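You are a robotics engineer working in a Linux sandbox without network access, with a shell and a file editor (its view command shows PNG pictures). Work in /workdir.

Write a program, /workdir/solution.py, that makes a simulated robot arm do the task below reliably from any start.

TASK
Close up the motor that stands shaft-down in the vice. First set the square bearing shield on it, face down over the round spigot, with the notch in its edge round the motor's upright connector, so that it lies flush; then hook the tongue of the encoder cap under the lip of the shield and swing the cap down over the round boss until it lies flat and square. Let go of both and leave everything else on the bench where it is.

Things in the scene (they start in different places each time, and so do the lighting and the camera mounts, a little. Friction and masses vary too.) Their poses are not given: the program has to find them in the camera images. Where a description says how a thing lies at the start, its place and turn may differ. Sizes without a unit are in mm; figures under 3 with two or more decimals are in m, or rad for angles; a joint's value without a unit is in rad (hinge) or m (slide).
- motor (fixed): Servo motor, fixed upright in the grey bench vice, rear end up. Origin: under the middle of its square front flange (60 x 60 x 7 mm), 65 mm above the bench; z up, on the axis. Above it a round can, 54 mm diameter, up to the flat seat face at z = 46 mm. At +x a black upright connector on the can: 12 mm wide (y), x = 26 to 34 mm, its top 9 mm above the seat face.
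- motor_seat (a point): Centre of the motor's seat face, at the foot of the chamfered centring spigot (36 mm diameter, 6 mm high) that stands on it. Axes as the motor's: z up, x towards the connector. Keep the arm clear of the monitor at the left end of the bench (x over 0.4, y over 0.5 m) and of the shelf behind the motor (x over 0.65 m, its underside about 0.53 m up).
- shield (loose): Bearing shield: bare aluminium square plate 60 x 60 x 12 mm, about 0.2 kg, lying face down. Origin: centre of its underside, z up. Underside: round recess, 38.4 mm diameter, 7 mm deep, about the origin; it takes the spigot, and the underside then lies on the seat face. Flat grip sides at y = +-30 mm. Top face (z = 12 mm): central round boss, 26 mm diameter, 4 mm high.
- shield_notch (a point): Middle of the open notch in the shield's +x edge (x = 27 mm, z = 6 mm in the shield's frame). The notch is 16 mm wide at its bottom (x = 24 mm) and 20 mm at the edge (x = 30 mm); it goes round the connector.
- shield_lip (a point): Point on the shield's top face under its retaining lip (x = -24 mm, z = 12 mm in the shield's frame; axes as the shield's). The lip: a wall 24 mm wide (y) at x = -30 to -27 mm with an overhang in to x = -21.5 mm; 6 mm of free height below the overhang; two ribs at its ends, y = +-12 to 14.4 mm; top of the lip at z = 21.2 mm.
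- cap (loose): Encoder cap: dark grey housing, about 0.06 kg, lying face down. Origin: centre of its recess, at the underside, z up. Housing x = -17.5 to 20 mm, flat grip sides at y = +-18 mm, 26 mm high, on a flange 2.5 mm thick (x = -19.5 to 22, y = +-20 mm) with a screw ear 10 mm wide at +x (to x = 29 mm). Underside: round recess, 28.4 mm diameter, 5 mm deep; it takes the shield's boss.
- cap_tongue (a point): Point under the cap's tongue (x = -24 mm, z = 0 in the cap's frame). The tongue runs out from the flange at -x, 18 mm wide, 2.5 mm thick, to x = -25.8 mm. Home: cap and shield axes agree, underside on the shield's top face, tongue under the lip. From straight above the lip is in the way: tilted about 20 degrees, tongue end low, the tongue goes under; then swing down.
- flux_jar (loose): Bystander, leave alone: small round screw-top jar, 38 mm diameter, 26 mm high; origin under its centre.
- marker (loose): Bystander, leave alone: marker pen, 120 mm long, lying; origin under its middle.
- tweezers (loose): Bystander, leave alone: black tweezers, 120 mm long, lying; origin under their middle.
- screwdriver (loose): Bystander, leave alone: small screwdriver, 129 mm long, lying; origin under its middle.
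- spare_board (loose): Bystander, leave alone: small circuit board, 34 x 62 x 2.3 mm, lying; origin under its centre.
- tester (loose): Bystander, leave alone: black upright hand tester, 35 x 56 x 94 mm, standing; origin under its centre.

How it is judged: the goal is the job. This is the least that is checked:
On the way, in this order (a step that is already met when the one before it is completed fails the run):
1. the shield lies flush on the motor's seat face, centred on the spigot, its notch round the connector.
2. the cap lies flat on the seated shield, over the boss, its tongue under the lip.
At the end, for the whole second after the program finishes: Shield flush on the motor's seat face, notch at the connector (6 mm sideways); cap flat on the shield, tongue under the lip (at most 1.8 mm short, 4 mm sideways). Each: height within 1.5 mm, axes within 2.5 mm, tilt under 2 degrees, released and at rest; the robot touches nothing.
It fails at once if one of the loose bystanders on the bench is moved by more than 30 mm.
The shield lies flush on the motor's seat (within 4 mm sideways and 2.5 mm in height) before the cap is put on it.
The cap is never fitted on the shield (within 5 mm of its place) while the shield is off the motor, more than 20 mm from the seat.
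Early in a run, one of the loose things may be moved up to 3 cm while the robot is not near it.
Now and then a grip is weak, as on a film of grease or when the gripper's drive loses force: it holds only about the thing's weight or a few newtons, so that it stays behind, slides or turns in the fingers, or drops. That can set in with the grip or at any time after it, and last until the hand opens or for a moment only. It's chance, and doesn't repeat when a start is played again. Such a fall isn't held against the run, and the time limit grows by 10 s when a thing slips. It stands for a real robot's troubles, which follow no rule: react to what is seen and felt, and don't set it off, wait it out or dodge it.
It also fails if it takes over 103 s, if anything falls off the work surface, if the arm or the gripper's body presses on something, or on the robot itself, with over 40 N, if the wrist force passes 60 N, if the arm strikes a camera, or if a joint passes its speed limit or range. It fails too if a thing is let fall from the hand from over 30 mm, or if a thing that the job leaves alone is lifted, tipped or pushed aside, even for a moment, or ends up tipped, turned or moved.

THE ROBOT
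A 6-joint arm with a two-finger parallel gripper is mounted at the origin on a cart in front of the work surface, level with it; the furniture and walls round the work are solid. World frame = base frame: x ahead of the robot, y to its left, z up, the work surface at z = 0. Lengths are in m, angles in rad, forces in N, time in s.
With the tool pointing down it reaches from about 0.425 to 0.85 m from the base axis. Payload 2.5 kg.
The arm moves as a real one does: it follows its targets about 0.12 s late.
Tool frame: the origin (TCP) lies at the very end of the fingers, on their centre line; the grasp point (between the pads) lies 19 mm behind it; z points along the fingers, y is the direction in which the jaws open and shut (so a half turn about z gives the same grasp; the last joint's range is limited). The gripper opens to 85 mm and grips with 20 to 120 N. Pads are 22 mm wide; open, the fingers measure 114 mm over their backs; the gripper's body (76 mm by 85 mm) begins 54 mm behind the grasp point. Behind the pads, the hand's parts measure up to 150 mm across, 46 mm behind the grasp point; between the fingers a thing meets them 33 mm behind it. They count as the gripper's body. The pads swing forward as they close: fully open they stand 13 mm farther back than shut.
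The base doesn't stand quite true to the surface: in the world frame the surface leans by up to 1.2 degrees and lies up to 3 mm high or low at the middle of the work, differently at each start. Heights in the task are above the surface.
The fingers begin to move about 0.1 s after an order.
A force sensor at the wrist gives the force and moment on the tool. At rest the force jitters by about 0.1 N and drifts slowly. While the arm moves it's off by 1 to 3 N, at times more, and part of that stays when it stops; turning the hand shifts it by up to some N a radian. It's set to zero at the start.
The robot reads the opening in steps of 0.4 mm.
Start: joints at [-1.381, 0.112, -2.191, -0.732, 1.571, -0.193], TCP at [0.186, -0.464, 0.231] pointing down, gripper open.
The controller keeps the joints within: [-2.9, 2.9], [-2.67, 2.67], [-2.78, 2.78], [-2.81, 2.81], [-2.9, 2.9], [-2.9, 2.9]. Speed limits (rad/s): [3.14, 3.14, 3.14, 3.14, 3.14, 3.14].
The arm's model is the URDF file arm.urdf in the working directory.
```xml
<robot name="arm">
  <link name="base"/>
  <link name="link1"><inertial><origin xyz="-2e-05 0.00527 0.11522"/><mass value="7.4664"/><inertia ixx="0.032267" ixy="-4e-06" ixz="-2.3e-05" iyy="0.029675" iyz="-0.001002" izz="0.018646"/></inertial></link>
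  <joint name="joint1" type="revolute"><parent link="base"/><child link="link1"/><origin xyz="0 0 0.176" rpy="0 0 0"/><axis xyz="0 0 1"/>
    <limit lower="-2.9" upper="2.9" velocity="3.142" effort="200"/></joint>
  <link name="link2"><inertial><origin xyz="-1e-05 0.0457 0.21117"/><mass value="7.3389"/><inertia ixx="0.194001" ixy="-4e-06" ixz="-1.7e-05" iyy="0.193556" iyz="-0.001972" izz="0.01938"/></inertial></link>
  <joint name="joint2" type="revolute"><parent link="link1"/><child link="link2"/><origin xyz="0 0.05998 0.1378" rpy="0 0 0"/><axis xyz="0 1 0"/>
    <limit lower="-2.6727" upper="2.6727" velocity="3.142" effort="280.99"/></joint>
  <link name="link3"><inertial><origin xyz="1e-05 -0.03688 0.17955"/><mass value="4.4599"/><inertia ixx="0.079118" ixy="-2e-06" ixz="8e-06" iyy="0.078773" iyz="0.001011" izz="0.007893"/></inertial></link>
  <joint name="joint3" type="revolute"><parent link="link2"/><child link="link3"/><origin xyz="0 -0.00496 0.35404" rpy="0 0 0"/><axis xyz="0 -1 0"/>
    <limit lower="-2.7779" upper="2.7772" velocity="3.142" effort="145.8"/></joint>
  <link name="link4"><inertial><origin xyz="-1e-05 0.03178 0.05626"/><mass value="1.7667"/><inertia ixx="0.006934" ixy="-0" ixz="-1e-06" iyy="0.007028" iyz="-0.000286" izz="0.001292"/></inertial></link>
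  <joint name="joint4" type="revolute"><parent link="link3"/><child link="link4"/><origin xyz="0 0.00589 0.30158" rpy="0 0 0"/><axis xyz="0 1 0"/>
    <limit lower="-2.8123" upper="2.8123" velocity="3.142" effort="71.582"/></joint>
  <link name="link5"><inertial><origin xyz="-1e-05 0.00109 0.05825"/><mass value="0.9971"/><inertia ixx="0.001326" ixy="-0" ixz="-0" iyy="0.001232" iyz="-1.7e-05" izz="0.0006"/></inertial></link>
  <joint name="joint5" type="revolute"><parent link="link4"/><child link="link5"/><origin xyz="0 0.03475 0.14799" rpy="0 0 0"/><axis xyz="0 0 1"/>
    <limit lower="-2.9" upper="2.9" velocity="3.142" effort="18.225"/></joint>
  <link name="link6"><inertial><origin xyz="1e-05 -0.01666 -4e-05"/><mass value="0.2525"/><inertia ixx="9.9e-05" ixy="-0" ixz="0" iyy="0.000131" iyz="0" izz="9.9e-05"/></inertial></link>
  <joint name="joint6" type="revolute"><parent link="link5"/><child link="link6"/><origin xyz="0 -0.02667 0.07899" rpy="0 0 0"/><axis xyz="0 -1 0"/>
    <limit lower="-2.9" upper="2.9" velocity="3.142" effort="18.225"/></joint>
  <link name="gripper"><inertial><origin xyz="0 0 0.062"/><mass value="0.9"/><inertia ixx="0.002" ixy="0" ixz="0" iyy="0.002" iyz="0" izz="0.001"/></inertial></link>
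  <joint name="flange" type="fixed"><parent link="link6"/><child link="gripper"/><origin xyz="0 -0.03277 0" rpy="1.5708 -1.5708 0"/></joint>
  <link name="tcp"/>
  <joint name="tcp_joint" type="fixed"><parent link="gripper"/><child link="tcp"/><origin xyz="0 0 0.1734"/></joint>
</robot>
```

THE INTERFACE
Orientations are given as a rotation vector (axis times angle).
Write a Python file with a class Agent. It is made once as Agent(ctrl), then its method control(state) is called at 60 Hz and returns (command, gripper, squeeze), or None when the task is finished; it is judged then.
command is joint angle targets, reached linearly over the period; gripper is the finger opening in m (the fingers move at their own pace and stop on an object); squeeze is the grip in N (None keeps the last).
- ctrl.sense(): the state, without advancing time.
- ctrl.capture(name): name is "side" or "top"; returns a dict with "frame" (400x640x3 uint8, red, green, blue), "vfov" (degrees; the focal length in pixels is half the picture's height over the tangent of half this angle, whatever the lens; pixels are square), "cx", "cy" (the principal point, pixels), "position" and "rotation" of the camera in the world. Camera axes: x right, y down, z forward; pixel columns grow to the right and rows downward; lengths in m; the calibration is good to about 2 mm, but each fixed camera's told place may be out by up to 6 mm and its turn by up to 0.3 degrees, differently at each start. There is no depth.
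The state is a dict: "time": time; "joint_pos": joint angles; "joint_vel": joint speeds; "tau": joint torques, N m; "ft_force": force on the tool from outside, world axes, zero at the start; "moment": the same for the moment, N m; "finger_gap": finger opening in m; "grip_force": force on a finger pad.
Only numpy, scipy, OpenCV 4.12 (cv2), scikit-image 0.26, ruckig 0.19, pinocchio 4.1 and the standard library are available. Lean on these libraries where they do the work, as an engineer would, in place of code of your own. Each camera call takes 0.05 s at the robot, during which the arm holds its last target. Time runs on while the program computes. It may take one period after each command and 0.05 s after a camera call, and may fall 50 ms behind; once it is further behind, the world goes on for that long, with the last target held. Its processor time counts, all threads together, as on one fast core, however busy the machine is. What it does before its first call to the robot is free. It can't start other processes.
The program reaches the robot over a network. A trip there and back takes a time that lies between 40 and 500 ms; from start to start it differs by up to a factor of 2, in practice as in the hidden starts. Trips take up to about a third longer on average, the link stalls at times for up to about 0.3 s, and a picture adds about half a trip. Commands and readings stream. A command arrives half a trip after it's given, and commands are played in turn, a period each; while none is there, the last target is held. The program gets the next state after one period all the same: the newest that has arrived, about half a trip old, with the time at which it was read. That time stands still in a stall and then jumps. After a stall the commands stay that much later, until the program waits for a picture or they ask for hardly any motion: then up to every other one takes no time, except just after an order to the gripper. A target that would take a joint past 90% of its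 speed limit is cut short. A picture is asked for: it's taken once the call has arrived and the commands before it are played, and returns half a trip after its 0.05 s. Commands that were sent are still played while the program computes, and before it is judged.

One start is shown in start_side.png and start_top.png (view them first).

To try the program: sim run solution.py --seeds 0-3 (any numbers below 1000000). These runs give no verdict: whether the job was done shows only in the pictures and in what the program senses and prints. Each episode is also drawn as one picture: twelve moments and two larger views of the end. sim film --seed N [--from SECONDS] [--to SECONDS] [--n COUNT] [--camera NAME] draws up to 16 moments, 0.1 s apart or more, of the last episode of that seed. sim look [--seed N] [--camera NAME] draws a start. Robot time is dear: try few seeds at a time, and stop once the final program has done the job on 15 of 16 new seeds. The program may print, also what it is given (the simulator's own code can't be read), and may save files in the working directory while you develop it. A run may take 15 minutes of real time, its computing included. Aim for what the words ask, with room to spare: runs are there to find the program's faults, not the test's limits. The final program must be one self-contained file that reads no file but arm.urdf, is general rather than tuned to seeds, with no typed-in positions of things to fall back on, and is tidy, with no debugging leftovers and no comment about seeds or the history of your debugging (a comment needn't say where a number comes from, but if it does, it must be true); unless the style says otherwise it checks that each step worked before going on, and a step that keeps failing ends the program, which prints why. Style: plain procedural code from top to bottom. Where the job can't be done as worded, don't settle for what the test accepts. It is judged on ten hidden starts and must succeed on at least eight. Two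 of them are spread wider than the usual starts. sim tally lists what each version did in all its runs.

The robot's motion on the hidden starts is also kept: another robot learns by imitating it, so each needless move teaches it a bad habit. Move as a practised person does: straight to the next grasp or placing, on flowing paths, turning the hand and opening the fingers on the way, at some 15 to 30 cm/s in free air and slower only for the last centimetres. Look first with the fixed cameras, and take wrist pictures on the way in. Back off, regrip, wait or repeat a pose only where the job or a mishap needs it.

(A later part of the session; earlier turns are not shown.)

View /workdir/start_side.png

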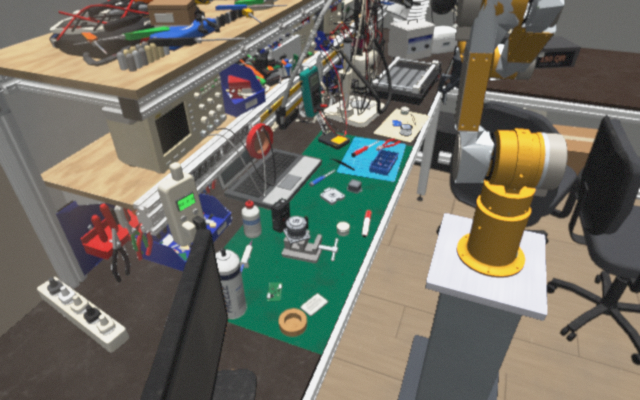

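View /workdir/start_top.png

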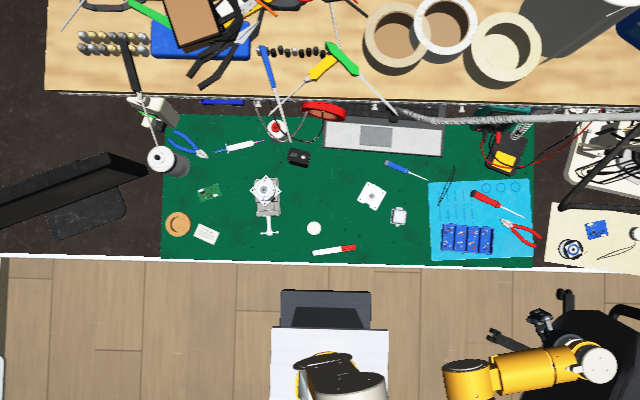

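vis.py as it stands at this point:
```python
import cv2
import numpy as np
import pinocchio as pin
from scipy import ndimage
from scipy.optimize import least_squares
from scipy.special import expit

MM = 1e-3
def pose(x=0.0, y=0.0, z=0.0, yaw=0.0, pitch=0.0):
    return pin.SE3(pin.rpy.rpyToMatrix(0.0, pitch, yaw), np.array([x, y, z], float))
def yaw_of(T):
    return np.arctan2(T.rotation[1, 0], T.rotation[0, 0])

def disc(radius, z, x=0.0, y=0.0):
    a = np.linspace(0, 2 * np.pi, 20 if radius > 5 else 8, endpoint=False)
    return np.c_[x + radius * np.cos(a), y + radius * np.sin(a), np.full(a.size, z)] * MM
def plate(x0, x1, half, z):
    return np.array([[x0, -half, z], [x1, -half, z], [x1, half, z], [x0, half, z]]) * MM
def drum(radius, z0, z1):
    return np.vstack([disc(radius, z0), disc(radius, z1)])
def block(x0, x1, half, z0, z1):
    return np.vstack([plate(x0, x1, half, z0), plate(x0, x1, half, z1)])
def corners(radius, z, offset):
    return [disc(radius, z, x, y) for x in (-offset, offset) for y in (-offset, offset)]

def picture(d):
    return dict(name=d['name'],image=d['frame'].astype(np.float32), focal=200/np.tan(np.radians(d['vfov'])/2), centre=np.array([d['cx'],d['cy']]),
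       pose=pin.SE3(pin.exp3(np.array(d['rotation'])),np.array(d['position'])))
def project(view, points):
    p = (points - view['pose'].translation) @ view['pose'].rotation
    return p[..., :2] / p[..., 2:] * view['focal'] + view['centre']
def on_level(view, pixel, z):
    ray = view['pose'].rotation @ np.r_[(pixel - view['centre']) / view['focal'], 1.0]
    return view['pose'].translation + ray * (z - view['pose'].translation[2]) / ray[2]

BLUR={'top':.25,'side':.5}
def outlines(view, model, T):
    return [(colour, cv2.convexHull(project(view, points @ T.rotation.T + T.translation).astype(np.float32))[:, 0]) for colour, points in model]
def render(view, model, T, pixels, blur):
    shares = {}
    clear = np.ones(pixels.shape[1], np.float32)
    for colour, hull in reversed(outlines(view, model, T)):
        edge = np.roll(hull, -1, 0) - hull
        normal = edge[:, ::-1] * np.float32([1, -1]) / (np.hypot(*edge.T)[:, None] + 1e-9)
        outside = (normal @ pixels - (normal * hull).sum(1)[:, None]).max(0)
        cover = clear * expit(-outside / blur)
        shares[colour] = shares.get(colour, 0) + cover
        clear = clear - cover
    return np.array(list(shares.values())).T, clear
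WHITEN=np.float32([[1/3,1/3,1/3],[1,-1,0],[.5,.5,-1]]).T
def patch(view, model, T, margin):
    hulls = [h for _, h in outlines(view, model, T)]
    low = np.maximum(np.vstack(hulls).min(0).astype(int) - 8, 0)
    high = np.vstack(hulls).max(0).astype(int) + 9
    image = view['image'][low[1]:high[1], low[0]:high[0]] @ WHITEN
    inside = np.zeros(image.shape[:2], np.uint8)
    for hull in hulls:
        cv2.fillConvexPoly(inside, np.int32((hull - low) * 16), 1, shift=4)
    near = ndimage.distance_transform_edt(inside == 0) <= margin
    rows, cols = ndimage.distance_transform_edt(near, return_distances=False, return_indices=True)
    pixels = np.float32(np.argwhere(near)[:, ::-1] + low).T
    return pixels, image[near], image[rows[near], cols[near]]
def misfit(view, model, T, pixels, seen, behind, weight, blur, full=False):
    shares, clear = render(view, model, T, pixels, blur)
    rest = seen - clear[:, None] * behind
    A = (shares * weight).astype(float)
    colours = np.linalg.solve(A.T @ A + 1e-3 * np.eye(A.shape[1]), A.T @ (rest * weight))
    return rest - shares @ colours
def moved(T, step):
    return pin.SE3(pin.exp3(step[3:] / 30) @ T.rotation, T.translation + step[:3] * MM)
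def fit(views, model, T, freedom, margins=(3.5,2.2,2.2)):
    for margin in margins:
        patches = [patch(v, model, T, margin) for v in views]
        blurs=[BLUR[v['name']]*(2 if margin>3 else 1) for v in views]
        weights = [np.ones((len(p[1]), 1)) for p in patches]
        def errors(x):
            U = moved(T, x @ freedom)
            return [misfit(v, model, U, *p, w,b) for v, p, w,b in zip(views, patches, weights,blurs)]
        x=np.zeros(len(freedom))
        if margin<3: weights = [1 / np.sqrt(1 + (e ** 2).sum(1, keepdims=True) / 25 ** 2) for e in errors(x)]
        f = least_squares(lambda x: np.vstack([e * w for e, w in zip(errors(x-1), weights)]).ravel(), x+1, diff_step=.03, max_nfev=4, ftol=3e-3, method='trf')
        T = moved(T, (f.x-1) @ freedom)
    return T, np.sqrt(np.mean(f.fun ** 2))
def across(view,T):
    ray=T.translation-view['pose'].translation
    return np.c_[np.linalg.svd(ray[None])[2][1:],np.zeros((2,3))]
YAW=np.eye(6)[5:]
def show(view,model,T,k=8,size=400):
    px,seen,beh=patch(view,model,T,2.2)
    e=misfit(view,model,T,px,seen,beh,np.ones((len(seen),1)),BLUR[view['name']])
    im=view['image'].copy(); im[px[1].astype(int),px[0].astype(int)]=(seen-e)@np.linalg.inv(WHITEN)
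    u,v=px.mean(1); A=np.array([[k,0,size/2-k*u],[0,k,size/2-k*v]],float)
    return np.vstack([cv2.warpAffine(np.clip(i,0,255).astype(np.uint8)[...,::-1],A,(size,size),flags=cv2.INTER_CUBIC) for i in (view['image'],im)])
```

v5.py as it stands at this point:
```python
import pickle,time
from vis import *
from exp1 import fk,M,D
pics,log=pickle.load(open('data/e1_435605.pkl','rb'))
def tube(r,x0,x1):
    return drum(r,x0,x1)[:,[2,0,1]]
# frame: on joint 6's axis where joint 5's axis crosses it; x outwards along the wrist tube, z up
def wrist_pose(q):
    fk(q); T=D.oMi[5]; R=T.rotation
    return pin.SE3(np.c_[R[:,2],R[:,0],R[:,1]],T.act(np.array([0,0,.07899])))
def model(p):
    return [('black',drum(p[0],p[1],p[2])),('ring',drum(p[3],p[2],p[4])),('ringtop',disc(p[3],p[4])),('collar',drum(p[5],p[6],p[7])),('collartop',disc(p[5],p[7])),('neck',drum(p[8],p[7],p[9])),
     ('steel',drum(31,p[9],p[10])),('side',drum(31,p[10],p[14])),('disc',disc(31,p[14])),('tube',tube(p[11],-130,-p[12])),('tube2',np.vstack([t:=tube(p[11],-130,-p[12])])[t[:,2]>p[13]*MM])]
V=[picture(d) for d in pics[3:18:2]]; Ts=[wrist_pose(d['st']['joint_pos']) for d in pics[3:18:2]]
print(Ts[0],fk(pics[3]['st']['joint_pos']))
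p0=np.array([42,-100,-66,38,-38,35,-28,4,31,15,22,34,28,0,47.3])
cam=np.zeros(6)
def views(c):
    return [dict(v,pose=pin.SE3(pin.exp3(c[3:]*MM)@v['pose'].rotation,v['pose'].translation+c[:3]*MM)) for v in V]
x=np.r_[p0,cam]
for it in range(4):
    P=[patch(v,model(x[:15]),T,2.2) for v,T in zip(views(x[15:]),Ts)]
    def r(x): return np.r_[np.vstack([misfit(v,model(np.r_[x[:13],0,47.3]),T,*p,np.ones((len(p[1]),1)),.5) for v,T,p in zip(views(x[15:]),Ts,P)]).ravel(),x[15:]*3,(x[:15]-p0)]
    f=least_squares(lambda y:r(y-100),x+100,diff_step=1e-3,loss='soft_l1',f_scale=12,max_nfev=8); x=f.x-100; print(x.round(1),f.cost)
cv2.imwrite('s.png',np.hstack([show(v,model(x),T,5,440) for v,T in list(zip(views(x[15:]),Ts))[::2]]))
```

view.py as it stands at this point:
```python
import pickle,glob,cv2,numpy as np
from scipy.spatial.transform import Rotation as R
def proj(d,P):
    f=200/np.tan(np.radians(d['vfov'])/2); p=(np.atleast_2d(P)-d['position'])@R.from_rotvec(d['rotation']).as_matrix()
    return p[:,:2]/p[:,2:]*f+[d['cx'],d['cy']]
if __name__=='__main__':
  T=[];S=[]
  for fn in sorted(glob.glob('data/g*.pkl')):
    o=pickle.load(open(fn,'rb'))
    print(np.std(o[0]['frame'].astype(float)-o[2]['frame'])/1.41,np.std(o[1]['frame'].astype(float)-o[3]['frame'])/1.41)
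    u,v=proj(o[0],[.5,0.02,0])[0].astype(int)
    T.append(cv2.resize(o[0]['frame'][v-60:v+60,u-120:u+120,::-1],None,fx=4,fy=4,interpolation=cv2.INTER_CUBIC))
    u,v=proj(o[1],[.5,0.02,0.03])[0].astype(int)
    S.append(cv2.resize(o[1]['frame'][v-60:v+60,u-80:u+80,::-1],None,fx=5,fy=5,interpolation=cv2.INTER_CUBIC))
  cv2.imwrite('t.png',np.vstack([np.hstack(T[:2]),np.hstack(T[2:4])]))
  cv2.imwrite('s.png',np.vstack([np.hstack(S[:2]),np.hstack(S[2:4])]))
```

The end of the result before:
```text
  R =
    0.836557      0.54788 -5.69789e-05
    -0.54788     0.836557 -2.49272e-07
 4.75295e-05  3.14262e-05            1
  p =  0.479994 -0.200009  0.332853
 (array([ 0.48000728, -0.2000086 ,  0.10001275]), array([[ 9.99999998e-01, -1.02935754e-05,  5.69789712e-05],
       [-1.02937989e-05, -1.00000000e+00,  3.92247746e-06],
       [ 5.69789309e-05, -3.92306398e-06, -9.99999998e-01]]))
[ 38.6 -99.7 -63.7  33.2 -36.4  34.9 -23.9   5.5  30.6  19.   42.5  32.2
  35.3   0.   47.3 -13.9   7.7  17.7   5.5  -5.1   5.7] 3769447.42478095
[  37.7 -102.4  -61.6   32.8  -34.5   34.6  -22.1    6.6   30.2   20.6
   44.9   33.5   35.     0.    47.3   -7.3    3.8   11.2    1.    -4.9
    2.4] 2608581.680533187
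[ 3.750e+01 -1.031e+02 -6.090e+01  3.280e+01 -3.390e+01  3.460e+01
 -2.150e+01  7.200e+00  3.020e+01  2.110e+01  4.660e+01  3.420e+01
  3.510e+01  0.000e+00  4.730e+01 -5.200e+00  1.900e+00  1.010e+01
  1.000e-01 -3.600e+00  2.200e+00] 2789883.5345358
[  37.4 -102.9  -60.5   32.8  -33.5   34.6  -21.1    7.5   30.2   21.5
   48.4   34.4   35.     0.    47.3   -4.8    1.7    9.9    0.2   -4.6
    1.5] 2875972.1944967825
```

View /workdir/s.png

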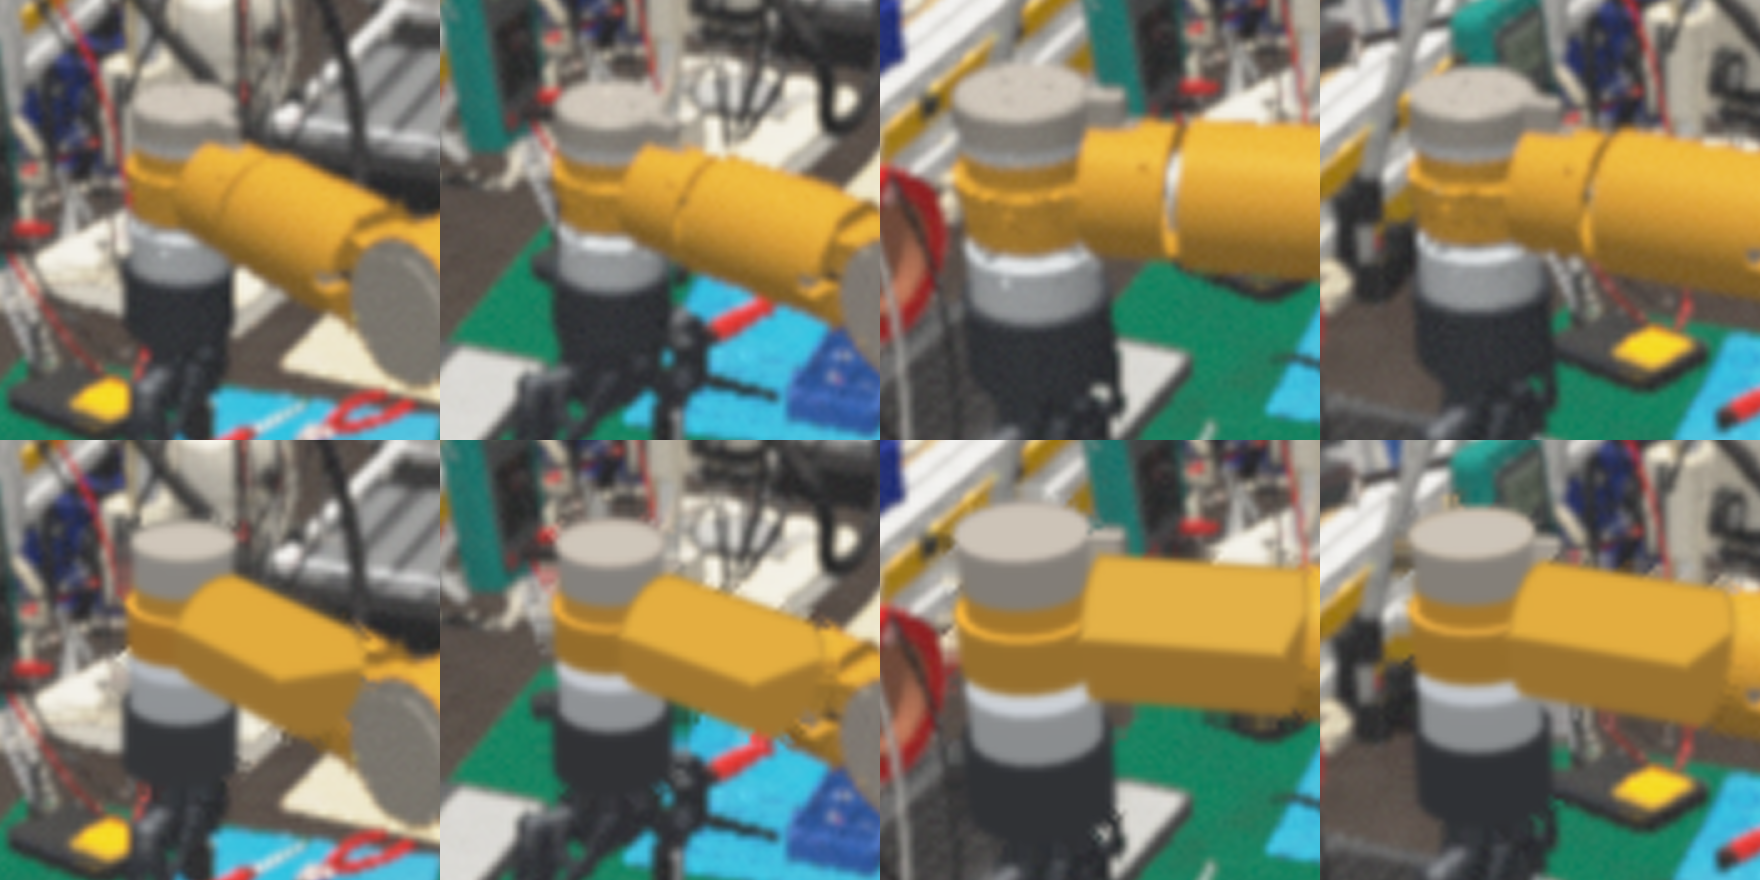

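```bash
cd /workdir; python3 - <<'E'
s=open('vis.py').read()
s=s.replace('''    A = (shares * weight).astype(float)
    colours = np.linalg.solve(A.T @ A + 1e-3 * np.eye(A.shape[1]), A.T @ (rest * weight))
''','''    u, v = (pixels - pixels.mean(1, keepdims=True))[:, :, None] / 10
    ridge = np.diag(np.repeat([1e-4, .05, .05], shares.shape[1]))
    shares = np.hstack([shares, shares * u, shares * v]).astype(float)
    A = shares * weight
    colours = np.linalg.solve(A.T @ A + ridge, A.T @ (rest * weight))
''')
open('vis.py','w').write(s)
s=open('v5.py').read()
s=s.replace(",('tube2',np.vstack([t:=tube(p[11],-130,-p[12])])[t[:,2]>p[13]*MM])","").replace("('steel',drum(31,p[9],p[10])),('side',drum(31,p[10],p[14]))","('side',drum(31,p[9],p[14])),('nose',block(-52,-30,6,34,p[14])),('disc',plate(-52,-30,6,p[14]))").replace('-130','-100')
s=s.replace("p0=np.array([42,-100,-66,38,-38,35,-28,4,31,15,22,34,28,0,47.3])","p0=np.array([37.4,-90,-59.4,32.8,-33,34.6,-20,8,30.2,22,22,34,35,0,47.3])").replace("cam=np.zeros(6)","cam=np.array([-4,1,6,0,-4,1.])").replace("np.r_[x[:13],0,47.3]","np.r_[x[0],-90,-59.4,x[3:15]]").replace("x[15:]*3","x[15:]*30")
s+='''
print([ (v['pose'].rotation.T@(fit([v],model(x),T,across(v,T))[0].translation-T.translation)*1000).round(2)[:2] for v,T in zip(views(x[15:]),Ts)])
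print([ (v['pose'].rotation.T@(fit([v],model(x),T,across(v,T),(5,3.5,2.2,2.2))[0].translation-T.translation)*1000).round(2)[:2] for v,T in zip(V,Ts)])
print([ (project(v,T.translation)-project(w,T.translation)).round(2) for v,w,T in zip(views(x[15:]),V,Ts)])
'''
open('v5.py','w').write(s)
E
OMP_NUM_THREADS=1 python3 v5.py
cat > v6.py <<'E'
import pickle,time,glob
from vis import *
SHIELD=[('side',block(-30,24,30,0,12))]+[('side',block(24,30,10.5,0,12)+[0,y*MM,0]) for y in (-19.5,19.5)]+[('face',plate(-30,25,30,12))]+[('face',plate(22,30,10.5,12)+[0,y*MM,0]) for y in (-19.5,19.5)]
SHIELD+=[('hole',c) for c in corners(2.5,12,23.5)]+[('boss side',drum(13,12,16)),('boss',disc(13,16)),('bearing',disc(8,16)),('lip side',block(-30,-21.5,14.4,12,21.2)),('lip',plate(-30,-21.5,14.4,21.2))]
CAP=[('flange',block(-25.8,-15,9,0,2.5)),('flange',block(15,29,5,0,2.5)),('flange',block(-19.5,22,20,0,2.5)),('side',block(-17.5,20,18,2.5,24)),('lid',plate(-15.5,18,16,26))]
MOTOR=[('flange side',block(-30,30,30,-46,-39)),('flange',plate(-30,30,30,-39))]+[('hole',c) for c in corners(2.5,-39,24.5)]+[('can',drum(27,-39,-6)),('rim',drum(27,-6,0)),('plug',block(26,34,6,-36,9)),('seat',disc(27,0))]+[('bore',c) for c in corners(1.7,0,16)]+[('plug top',plate(26,34,6,9)),('spigot side',drum(18,0,4)),('spigot',disc(16,6)),('bearing',disc(10,6))]
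if __name__=='__main__':
  init=[[(80,196,210),(565,292,237),(763,270,237)],[(177,245,175),(731,190,197),(545,147,247)],[(150,342,197),(746,198,203),(545,283,195)],[(64,167,220),(623,289,182),(797,154,175)]]
  for j,fn in enumerate(sorted(glob.glob('data/g*.pkl'))):
    o=[picture(d) for d in pickle.load(open(fn,'rb'))]
    u,v=project(o[0],np.array([.5,.02,0])).astype(int); ims=[]
    for m,(a,b,yaw),z,zt in zip((MOTOR,SHIELD,CAP),init[j],(.111,0,0),(.117,.016,.026)):
        P=on_level(o[0],np.array([u-120+a/4-.4,v-60+b/4-.4]),zt); T=pose(P[0],P[1],z,np.radians(yaw))
        t=time.time(); A,e=fit(o[:1],m,T,np.vstack([across(o[0],T),YAW]));t1=time.time()
        B,e2=fit(o[1:2],m,A,across(o[1],A),(6,4,3.5,2.2)); B,e2=fit(o[1:2],m,B,np.vstack([across(o[1],A),YAW]),(2.2,2.2))
        print(j,A.translation.round(4),np.degrees([yaw_of(A),yaw_of(B)]).round(1),((B.translation-A.translation)@o[1]['pose'].rotation*1000).round(1),round(e,1),round(e2,1),round(t1-t,2),round(time.time()-t1,2))
        ims+=[show(o[0],m,A,7,300),show(o[1],m,B,7,300)]
    cv2.imwrite('o%d.png'%j,np.hstack(ims))
  cv2.imwrite('t.png',np.vstack([cv2.imread('o%d.png'%j) for j in (0,2,3)]))
E
OMP_NUM_THREADS=1 python3 v6.py
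```

View /workdir/t.png

```text
  R =
    0.836557      0.54788 -5.69789e-05
    -0.54788     0.836557 -2.49272e-07
 4.75295e-05  3.14262e-05            1
  p =  0.479994 -0.200009  0.332853
 (array([ 0.48000728, -0.2000086 ,  0.10001275]), array([[ 9.99999998e-01, -1.02935754e-05,  5.69789712e-05],
       [-1.02937989e-05, -1.00000000e+00,  3.92247746e-06],
       [ 5.69789309e-05, -3.92306398e-06, -9.99999998e-01]]))
[ 37.8 -90.  -59.4  33.  -32.3  34.6 -20.7   8.2  30.7  22.6  22.   33.5
  33.6   0.   48.4  -2.5  -0.   12.1   1.8  -2.    0.9] 2118827.968915091
[ 37.9 -90.  -59.4  32.7 -31.8  34.6 -20.1   8.6  30.5  23.2  22.   33.5
  33.2   0.   48.8  -2.2  -1.   12.2   1.6  -1.7   1.2] 1976772.9196289238
[ 38.1 -90.  -59.4  32.6 -31.7  34.6 -20.    8.7  30.5  23.3  22.   33.5
  33.1   0.   48.9  -2.2  -1.   12.3   1.6  -1.7   1.2] 1998241.4618027105
[ 38.2 -90.  -59.4  32.6 -31.7  34.6 -20.    8.7  30.5  23.3  22.   33.5
  33.1   0.   49.   -2.2  -1.1  12.3   1.6  -1.7   1.2] 2016082.647402287
[array([-0.15, -0.18]), array([0.96, 1.32]), array([0.39, 0.99]), array([0.27, 0.03]), array([ 0.03, -0.43]), array([-0.2 , -0.24]), array([ 0.01, -0.51]), array([0.57, 0.26])]
[array([0.19, 9.56]), array([ 1.59, 11.02]), array([ 1.17, 10.78]), array([0.67, 9.81]), array([0.14, 9.43]), array([-0.07,  9.55]), array([0.38, 9.53]), array([1.5 , 9.83])]
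[array([0.03, 3.28]), array([0.11, 3.36]), array([0.11, 3.36]), array([0.22, 3.84]), array([0.22, 4.33]), array([0.05, 4.35]), array([0.16, 4.06]), array([0.26, 3.46])]
0 [0.5245 0.2775 0.1109] [-146.  -144.7] [5.9 4.2 0.2] 7.1 5.4 0.11 0.16
0 [ 0.4665 -0.0356 -0.    ] [-122.5 -122.1] [ 3.4  9.  -0.4] 4.8 4.4 0.06 0.12
0 [ 4.821e-01 -1.705e-01  2.000e-04] [-125.  -128.4] [ 3.9  9.5 -0. ] 4.8 4.4 0.03 0.05
1 [0.4994 0.2177 0.1109] [177.6 178.8] [-2.2  5.1 -0.5] 8.2 5.0 0.1 0.17
1 [ 0.5311 -0.1514 -0.    ] [-164.6 -163.6] [-5.2 10.1  0.4] 5.9 5.3 0.05 0.1
1 [ 5.664e-01 -2.310e-02  2.000e-04] [-118.3 -121.7] [-6.9  4.  -0.2] 5.1 6.4 0.03 0.06
2 [0.4333 0.2337 0.1109] [-160.4 -159.8] [-1.3  2.7 -0.2] 7.7 5.7 0.12 0.16
2 [ 5.289e-01 -1.629e-01  1.000e-04] [-157.1 -158. ] [-1.3  0.2  0.1] 5.3 4.9 0.08 0.14
2 [ 4.726e-01 -2.250e-02  1.000e-04] [-165.8 -166.7] [-1.6  1.8  0. ] 5.7 5.1 0.03 0.07
3 [0.5503 0.287  0.1111] [-136.7 -137.5] [ 0.  -5.4  0.5] 6.7 5.9 0.11 0.21
3 [ 0.4679 -0.0732 -0.    ] [-178.3 -177.5] [ 0.7 -6.   0.1] 5.7 4.6 0.06 0.12
3 [ 5.586e-01 -1.933e-01  4.000e-04] [172.5 175.4] [ 1.1 -4.7 -0.2] 5.4 4.5 0.03 0.07
```

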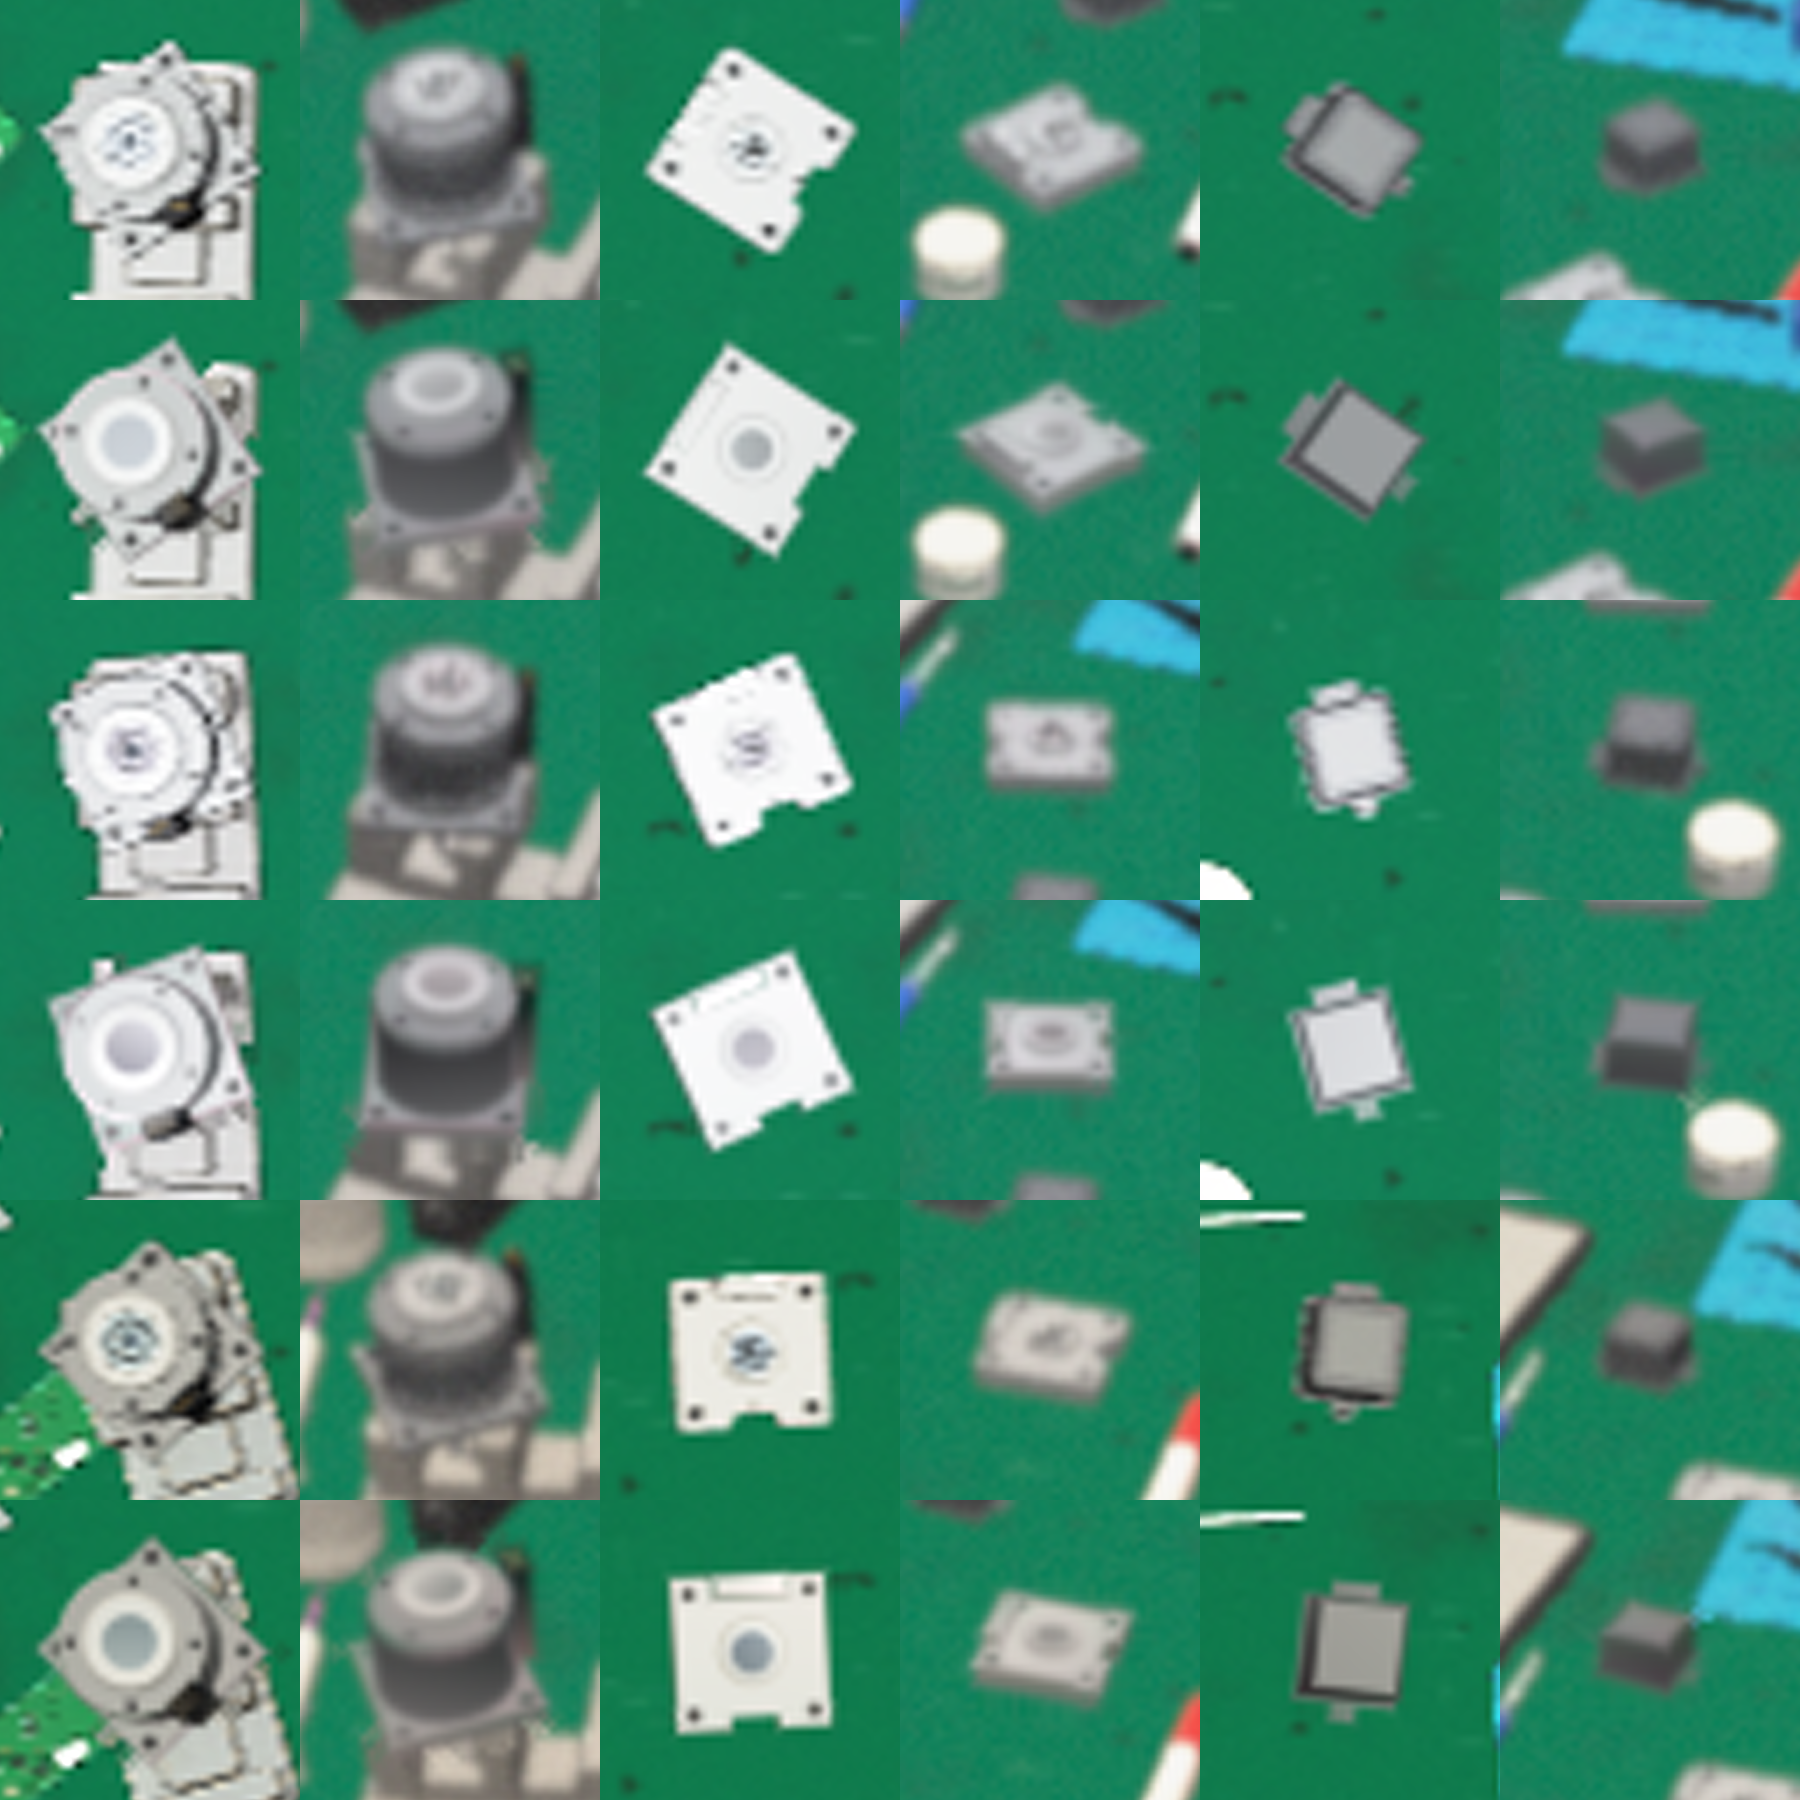

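```bash
cd /workdir; python3 - <<'E'
s=open('vis.py').read()
s=s.replace('''def plate(x0, x1, half, z):
    return np.array([[x0, -half, z], [x1, -half, z], [x1, half, z], [x0, half, z]]) * MM''','''def plate(x0, x1, half, z, cut=0.0):
    return np.array([[x, side * y, z] for side in (-1, 1) for x, y in
                     ((x0, half - cut), (x0 + cut, half), (x1 - cut, half), (x1, half - cut))]) * MM''')
s=s.replace('''def block(x0, x1, half, z0, z1):
    return np.vstack([plate(x0, x1, half, z0), plate(x0, x1, half, z1)])''','''def block(x0, x1, half, z0, z1, cut=0.0):
    return np.vstack([plate(x0, x1, half, z0, cut), plate(x0, x1, half, z1, cut)])''')
open('vis.py','w').write(s)
E
cat > v7.py <<'E'
import pickle,time,glob,sys
import vis
from vis import *
def shield(p):
    cut,hr,ho,br,nw,e=p
    def prong(z,s): return np.array([[18,s*nw,z],[24,s*nw,z],[30+e,s*(nw+2),z],[30+e,s*(30+e-cut),z],[30+e-cut,s*(30+e),z],[18,s*(30+e),z]])*MM
    return [('side',block(-30-e,24,30+e,0,12,cut))]+[('side',np.vstack([prong(0,s),prong(12,s)])) for s in(-1,1)]+[('face',plate(-30-e,24,30+e,12,cut))]+[('face',prong(12,s)) for s in(-1,1)]+[('hole',c) for c in corners(hr,12,ho)]+[('boss side',drum(13,12,16)),('face',disc(13,16)),('bearing',disc(br,16)),('lip side',block(-30,-21.5,14.4,12,21.2)),('face',plate(-30,-21.5,14.4,21.2))]
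def cap(p):
    c1,c2,c3,ins,zt,ec,tc,e,dx=p
    return [('flange',block(-25.8,-10,9,0,2.5,tc)),('flange',block(12,29,5,0,2.5,ec)),('flange',block(-19.5,22,20,0,2.5,c1)),('side',block(-17.5-e,20+e,18+e,2.5,zt,c2)),('lid',plate(-17.5+ins+dx,20-ins+dx,18-ins,26,c3))]
def motor(p):
    cut,hr,ho,rim,pl,br,bo,sz,sr,be,can,gx,gy=p
    return [('flange side',block(-30,30,30,-46,-39,cut)),('flange',plate(-30,30,30,-39,cut))]+[('hole',c) for c in corners(hr,-39,ho)]+[('can',drum(can,-39,-rim)),('rim',drum(27,-rim,0)),('plug',block(26,34,6,-pl,9)),('seat',disc(27,0))]+[('bore',c) for c in corners(br,0,bo)]+[('plug',plate(26,34,6,9)),('pins',plate(30-gx,30+gx,gy,9)),('spigot side',drum(18,0,sz)),('spigot',disc(sr,6)),('bearing',disc(be,6))]
MODELS=[(motor,[2.5,2.5,24.5,6,34,1.7,16,4,16,10,26.5,2,4]),(shield,[2.5,2.5,23.5,8,8,0]),(cap,[3,3,3,2,24,2,1,0,0])]
if __name__=='__main__':
  init=[[(80,196,214),(565,292,237),(763,270,235)],[(177,245,177),(731,190,196),(545,147,242)],[(150,342,200),(746,198,203),(545,283,195)],[(64,167,223),(623,289,182),(797,154,173)]]
  k=int(sys.argv[1]); mk,p=MODELS[k]; p=np.array(p,float); p0=p.copy(); z,zt=((.111,.117),(0,.016),(0,.026))[k]
  I=[]
  for j,fn in enumerate(sorted(glob.glob('data/g*.pkl'))):
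    o=[picture(d) for d in pickle.load(open(fn,'rb'))]
    u,v=project(o[0],np.array([.5,.02,0])).astype(int); a,b,yaw=init[j][k]
    for i in (0,1): o[i]['image']=(o[i]['image']+o[i+2]['image']+o[i+4]['image'])/3
    P=on_level(o[0],np.array([u-120+a/4-.4,v-60+b/4-.4]),zt); T=pose(P[0],P[1],z,np.radians(yaw))
    I+=[[o[0],T],[o[1],fit(o[1:2],mk(p),T,across(o[1],T),(6,4,3.5,2.2))[0]]]
  bl=np.array([.25,.5])
  for it in range(4):
    for e in I: e[1]=fit([e[0]],mk(p),e[1],np.vstack([across(*e),YAW]),(2.2,2.2))[0]
    P=[patch(v,mk(p),T,2.2) for v,T in I]
    def r(x): return np.r_[np.vstack([misfit(v,mk(x[2:]),T,*q,np.ones((len(q[1]),1)),x[i%2]/10) for i,((v,T),q) in enumerate(zip(I,P))]).ravel(),(x[2:]-p0)*10]
    f=least_squares(lambda y:r(y-100),np.r_[bl*10,p]+100,diff_step=1e-3,loss='soft_l1',f_scale=12,max_nfev=6); p=f.x[2:]-100; bl=(f.x[:2]-100)/10; vis.BLUR.update(top=bl[0],side=bl[1])
  print(k,bl.round(2),p.round(1),f.cost,np.degrees([yaw_of(T) for v,T in I]).round(1))
  cv2.imwrite('o%d.png'%k,np.hstack([show(v,mk(p),T,7,240) for v,T in I]))
E
for k in 0 1 2; do OMP_NUM_THREADS=1 python3 v7.py $k & done; wait; python3 -c "
import cv2,numpy as np
cv2.imwrite('t.png',np.vstack([cv2.imread('o%d.png'%j) for j in (0,1,2)]))"
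```

View /workdir/t.png

```text
2 [0.31 0.55] [ 3.3  3.3  2.2  2.2 24.1  3.4  1.8 -0.2  0. ] 81517.49803045223 [-125.3 -125.  -118.  -118.4 -165.9 -167.2  172.6  173.5]
1 [0.25 0.55] [ 2.4  2.5 22.7  7.5  8.  -0.3] 188987.00013545502 [-122.3 -121.9 -164.4 -164.1 -157.3 -158.4 -178.2 -177.6]
0 [0.37 0.63] [ 2.8  1.6 24.  11.7 24.4  1.2 16.4  3.3 17.5  9.7 26.1  1.1  4.2] 643136.5535330198 [-145.7 -146.1  179.6  178.5 -158.8 -161.6 -136.2 -137.2]
```

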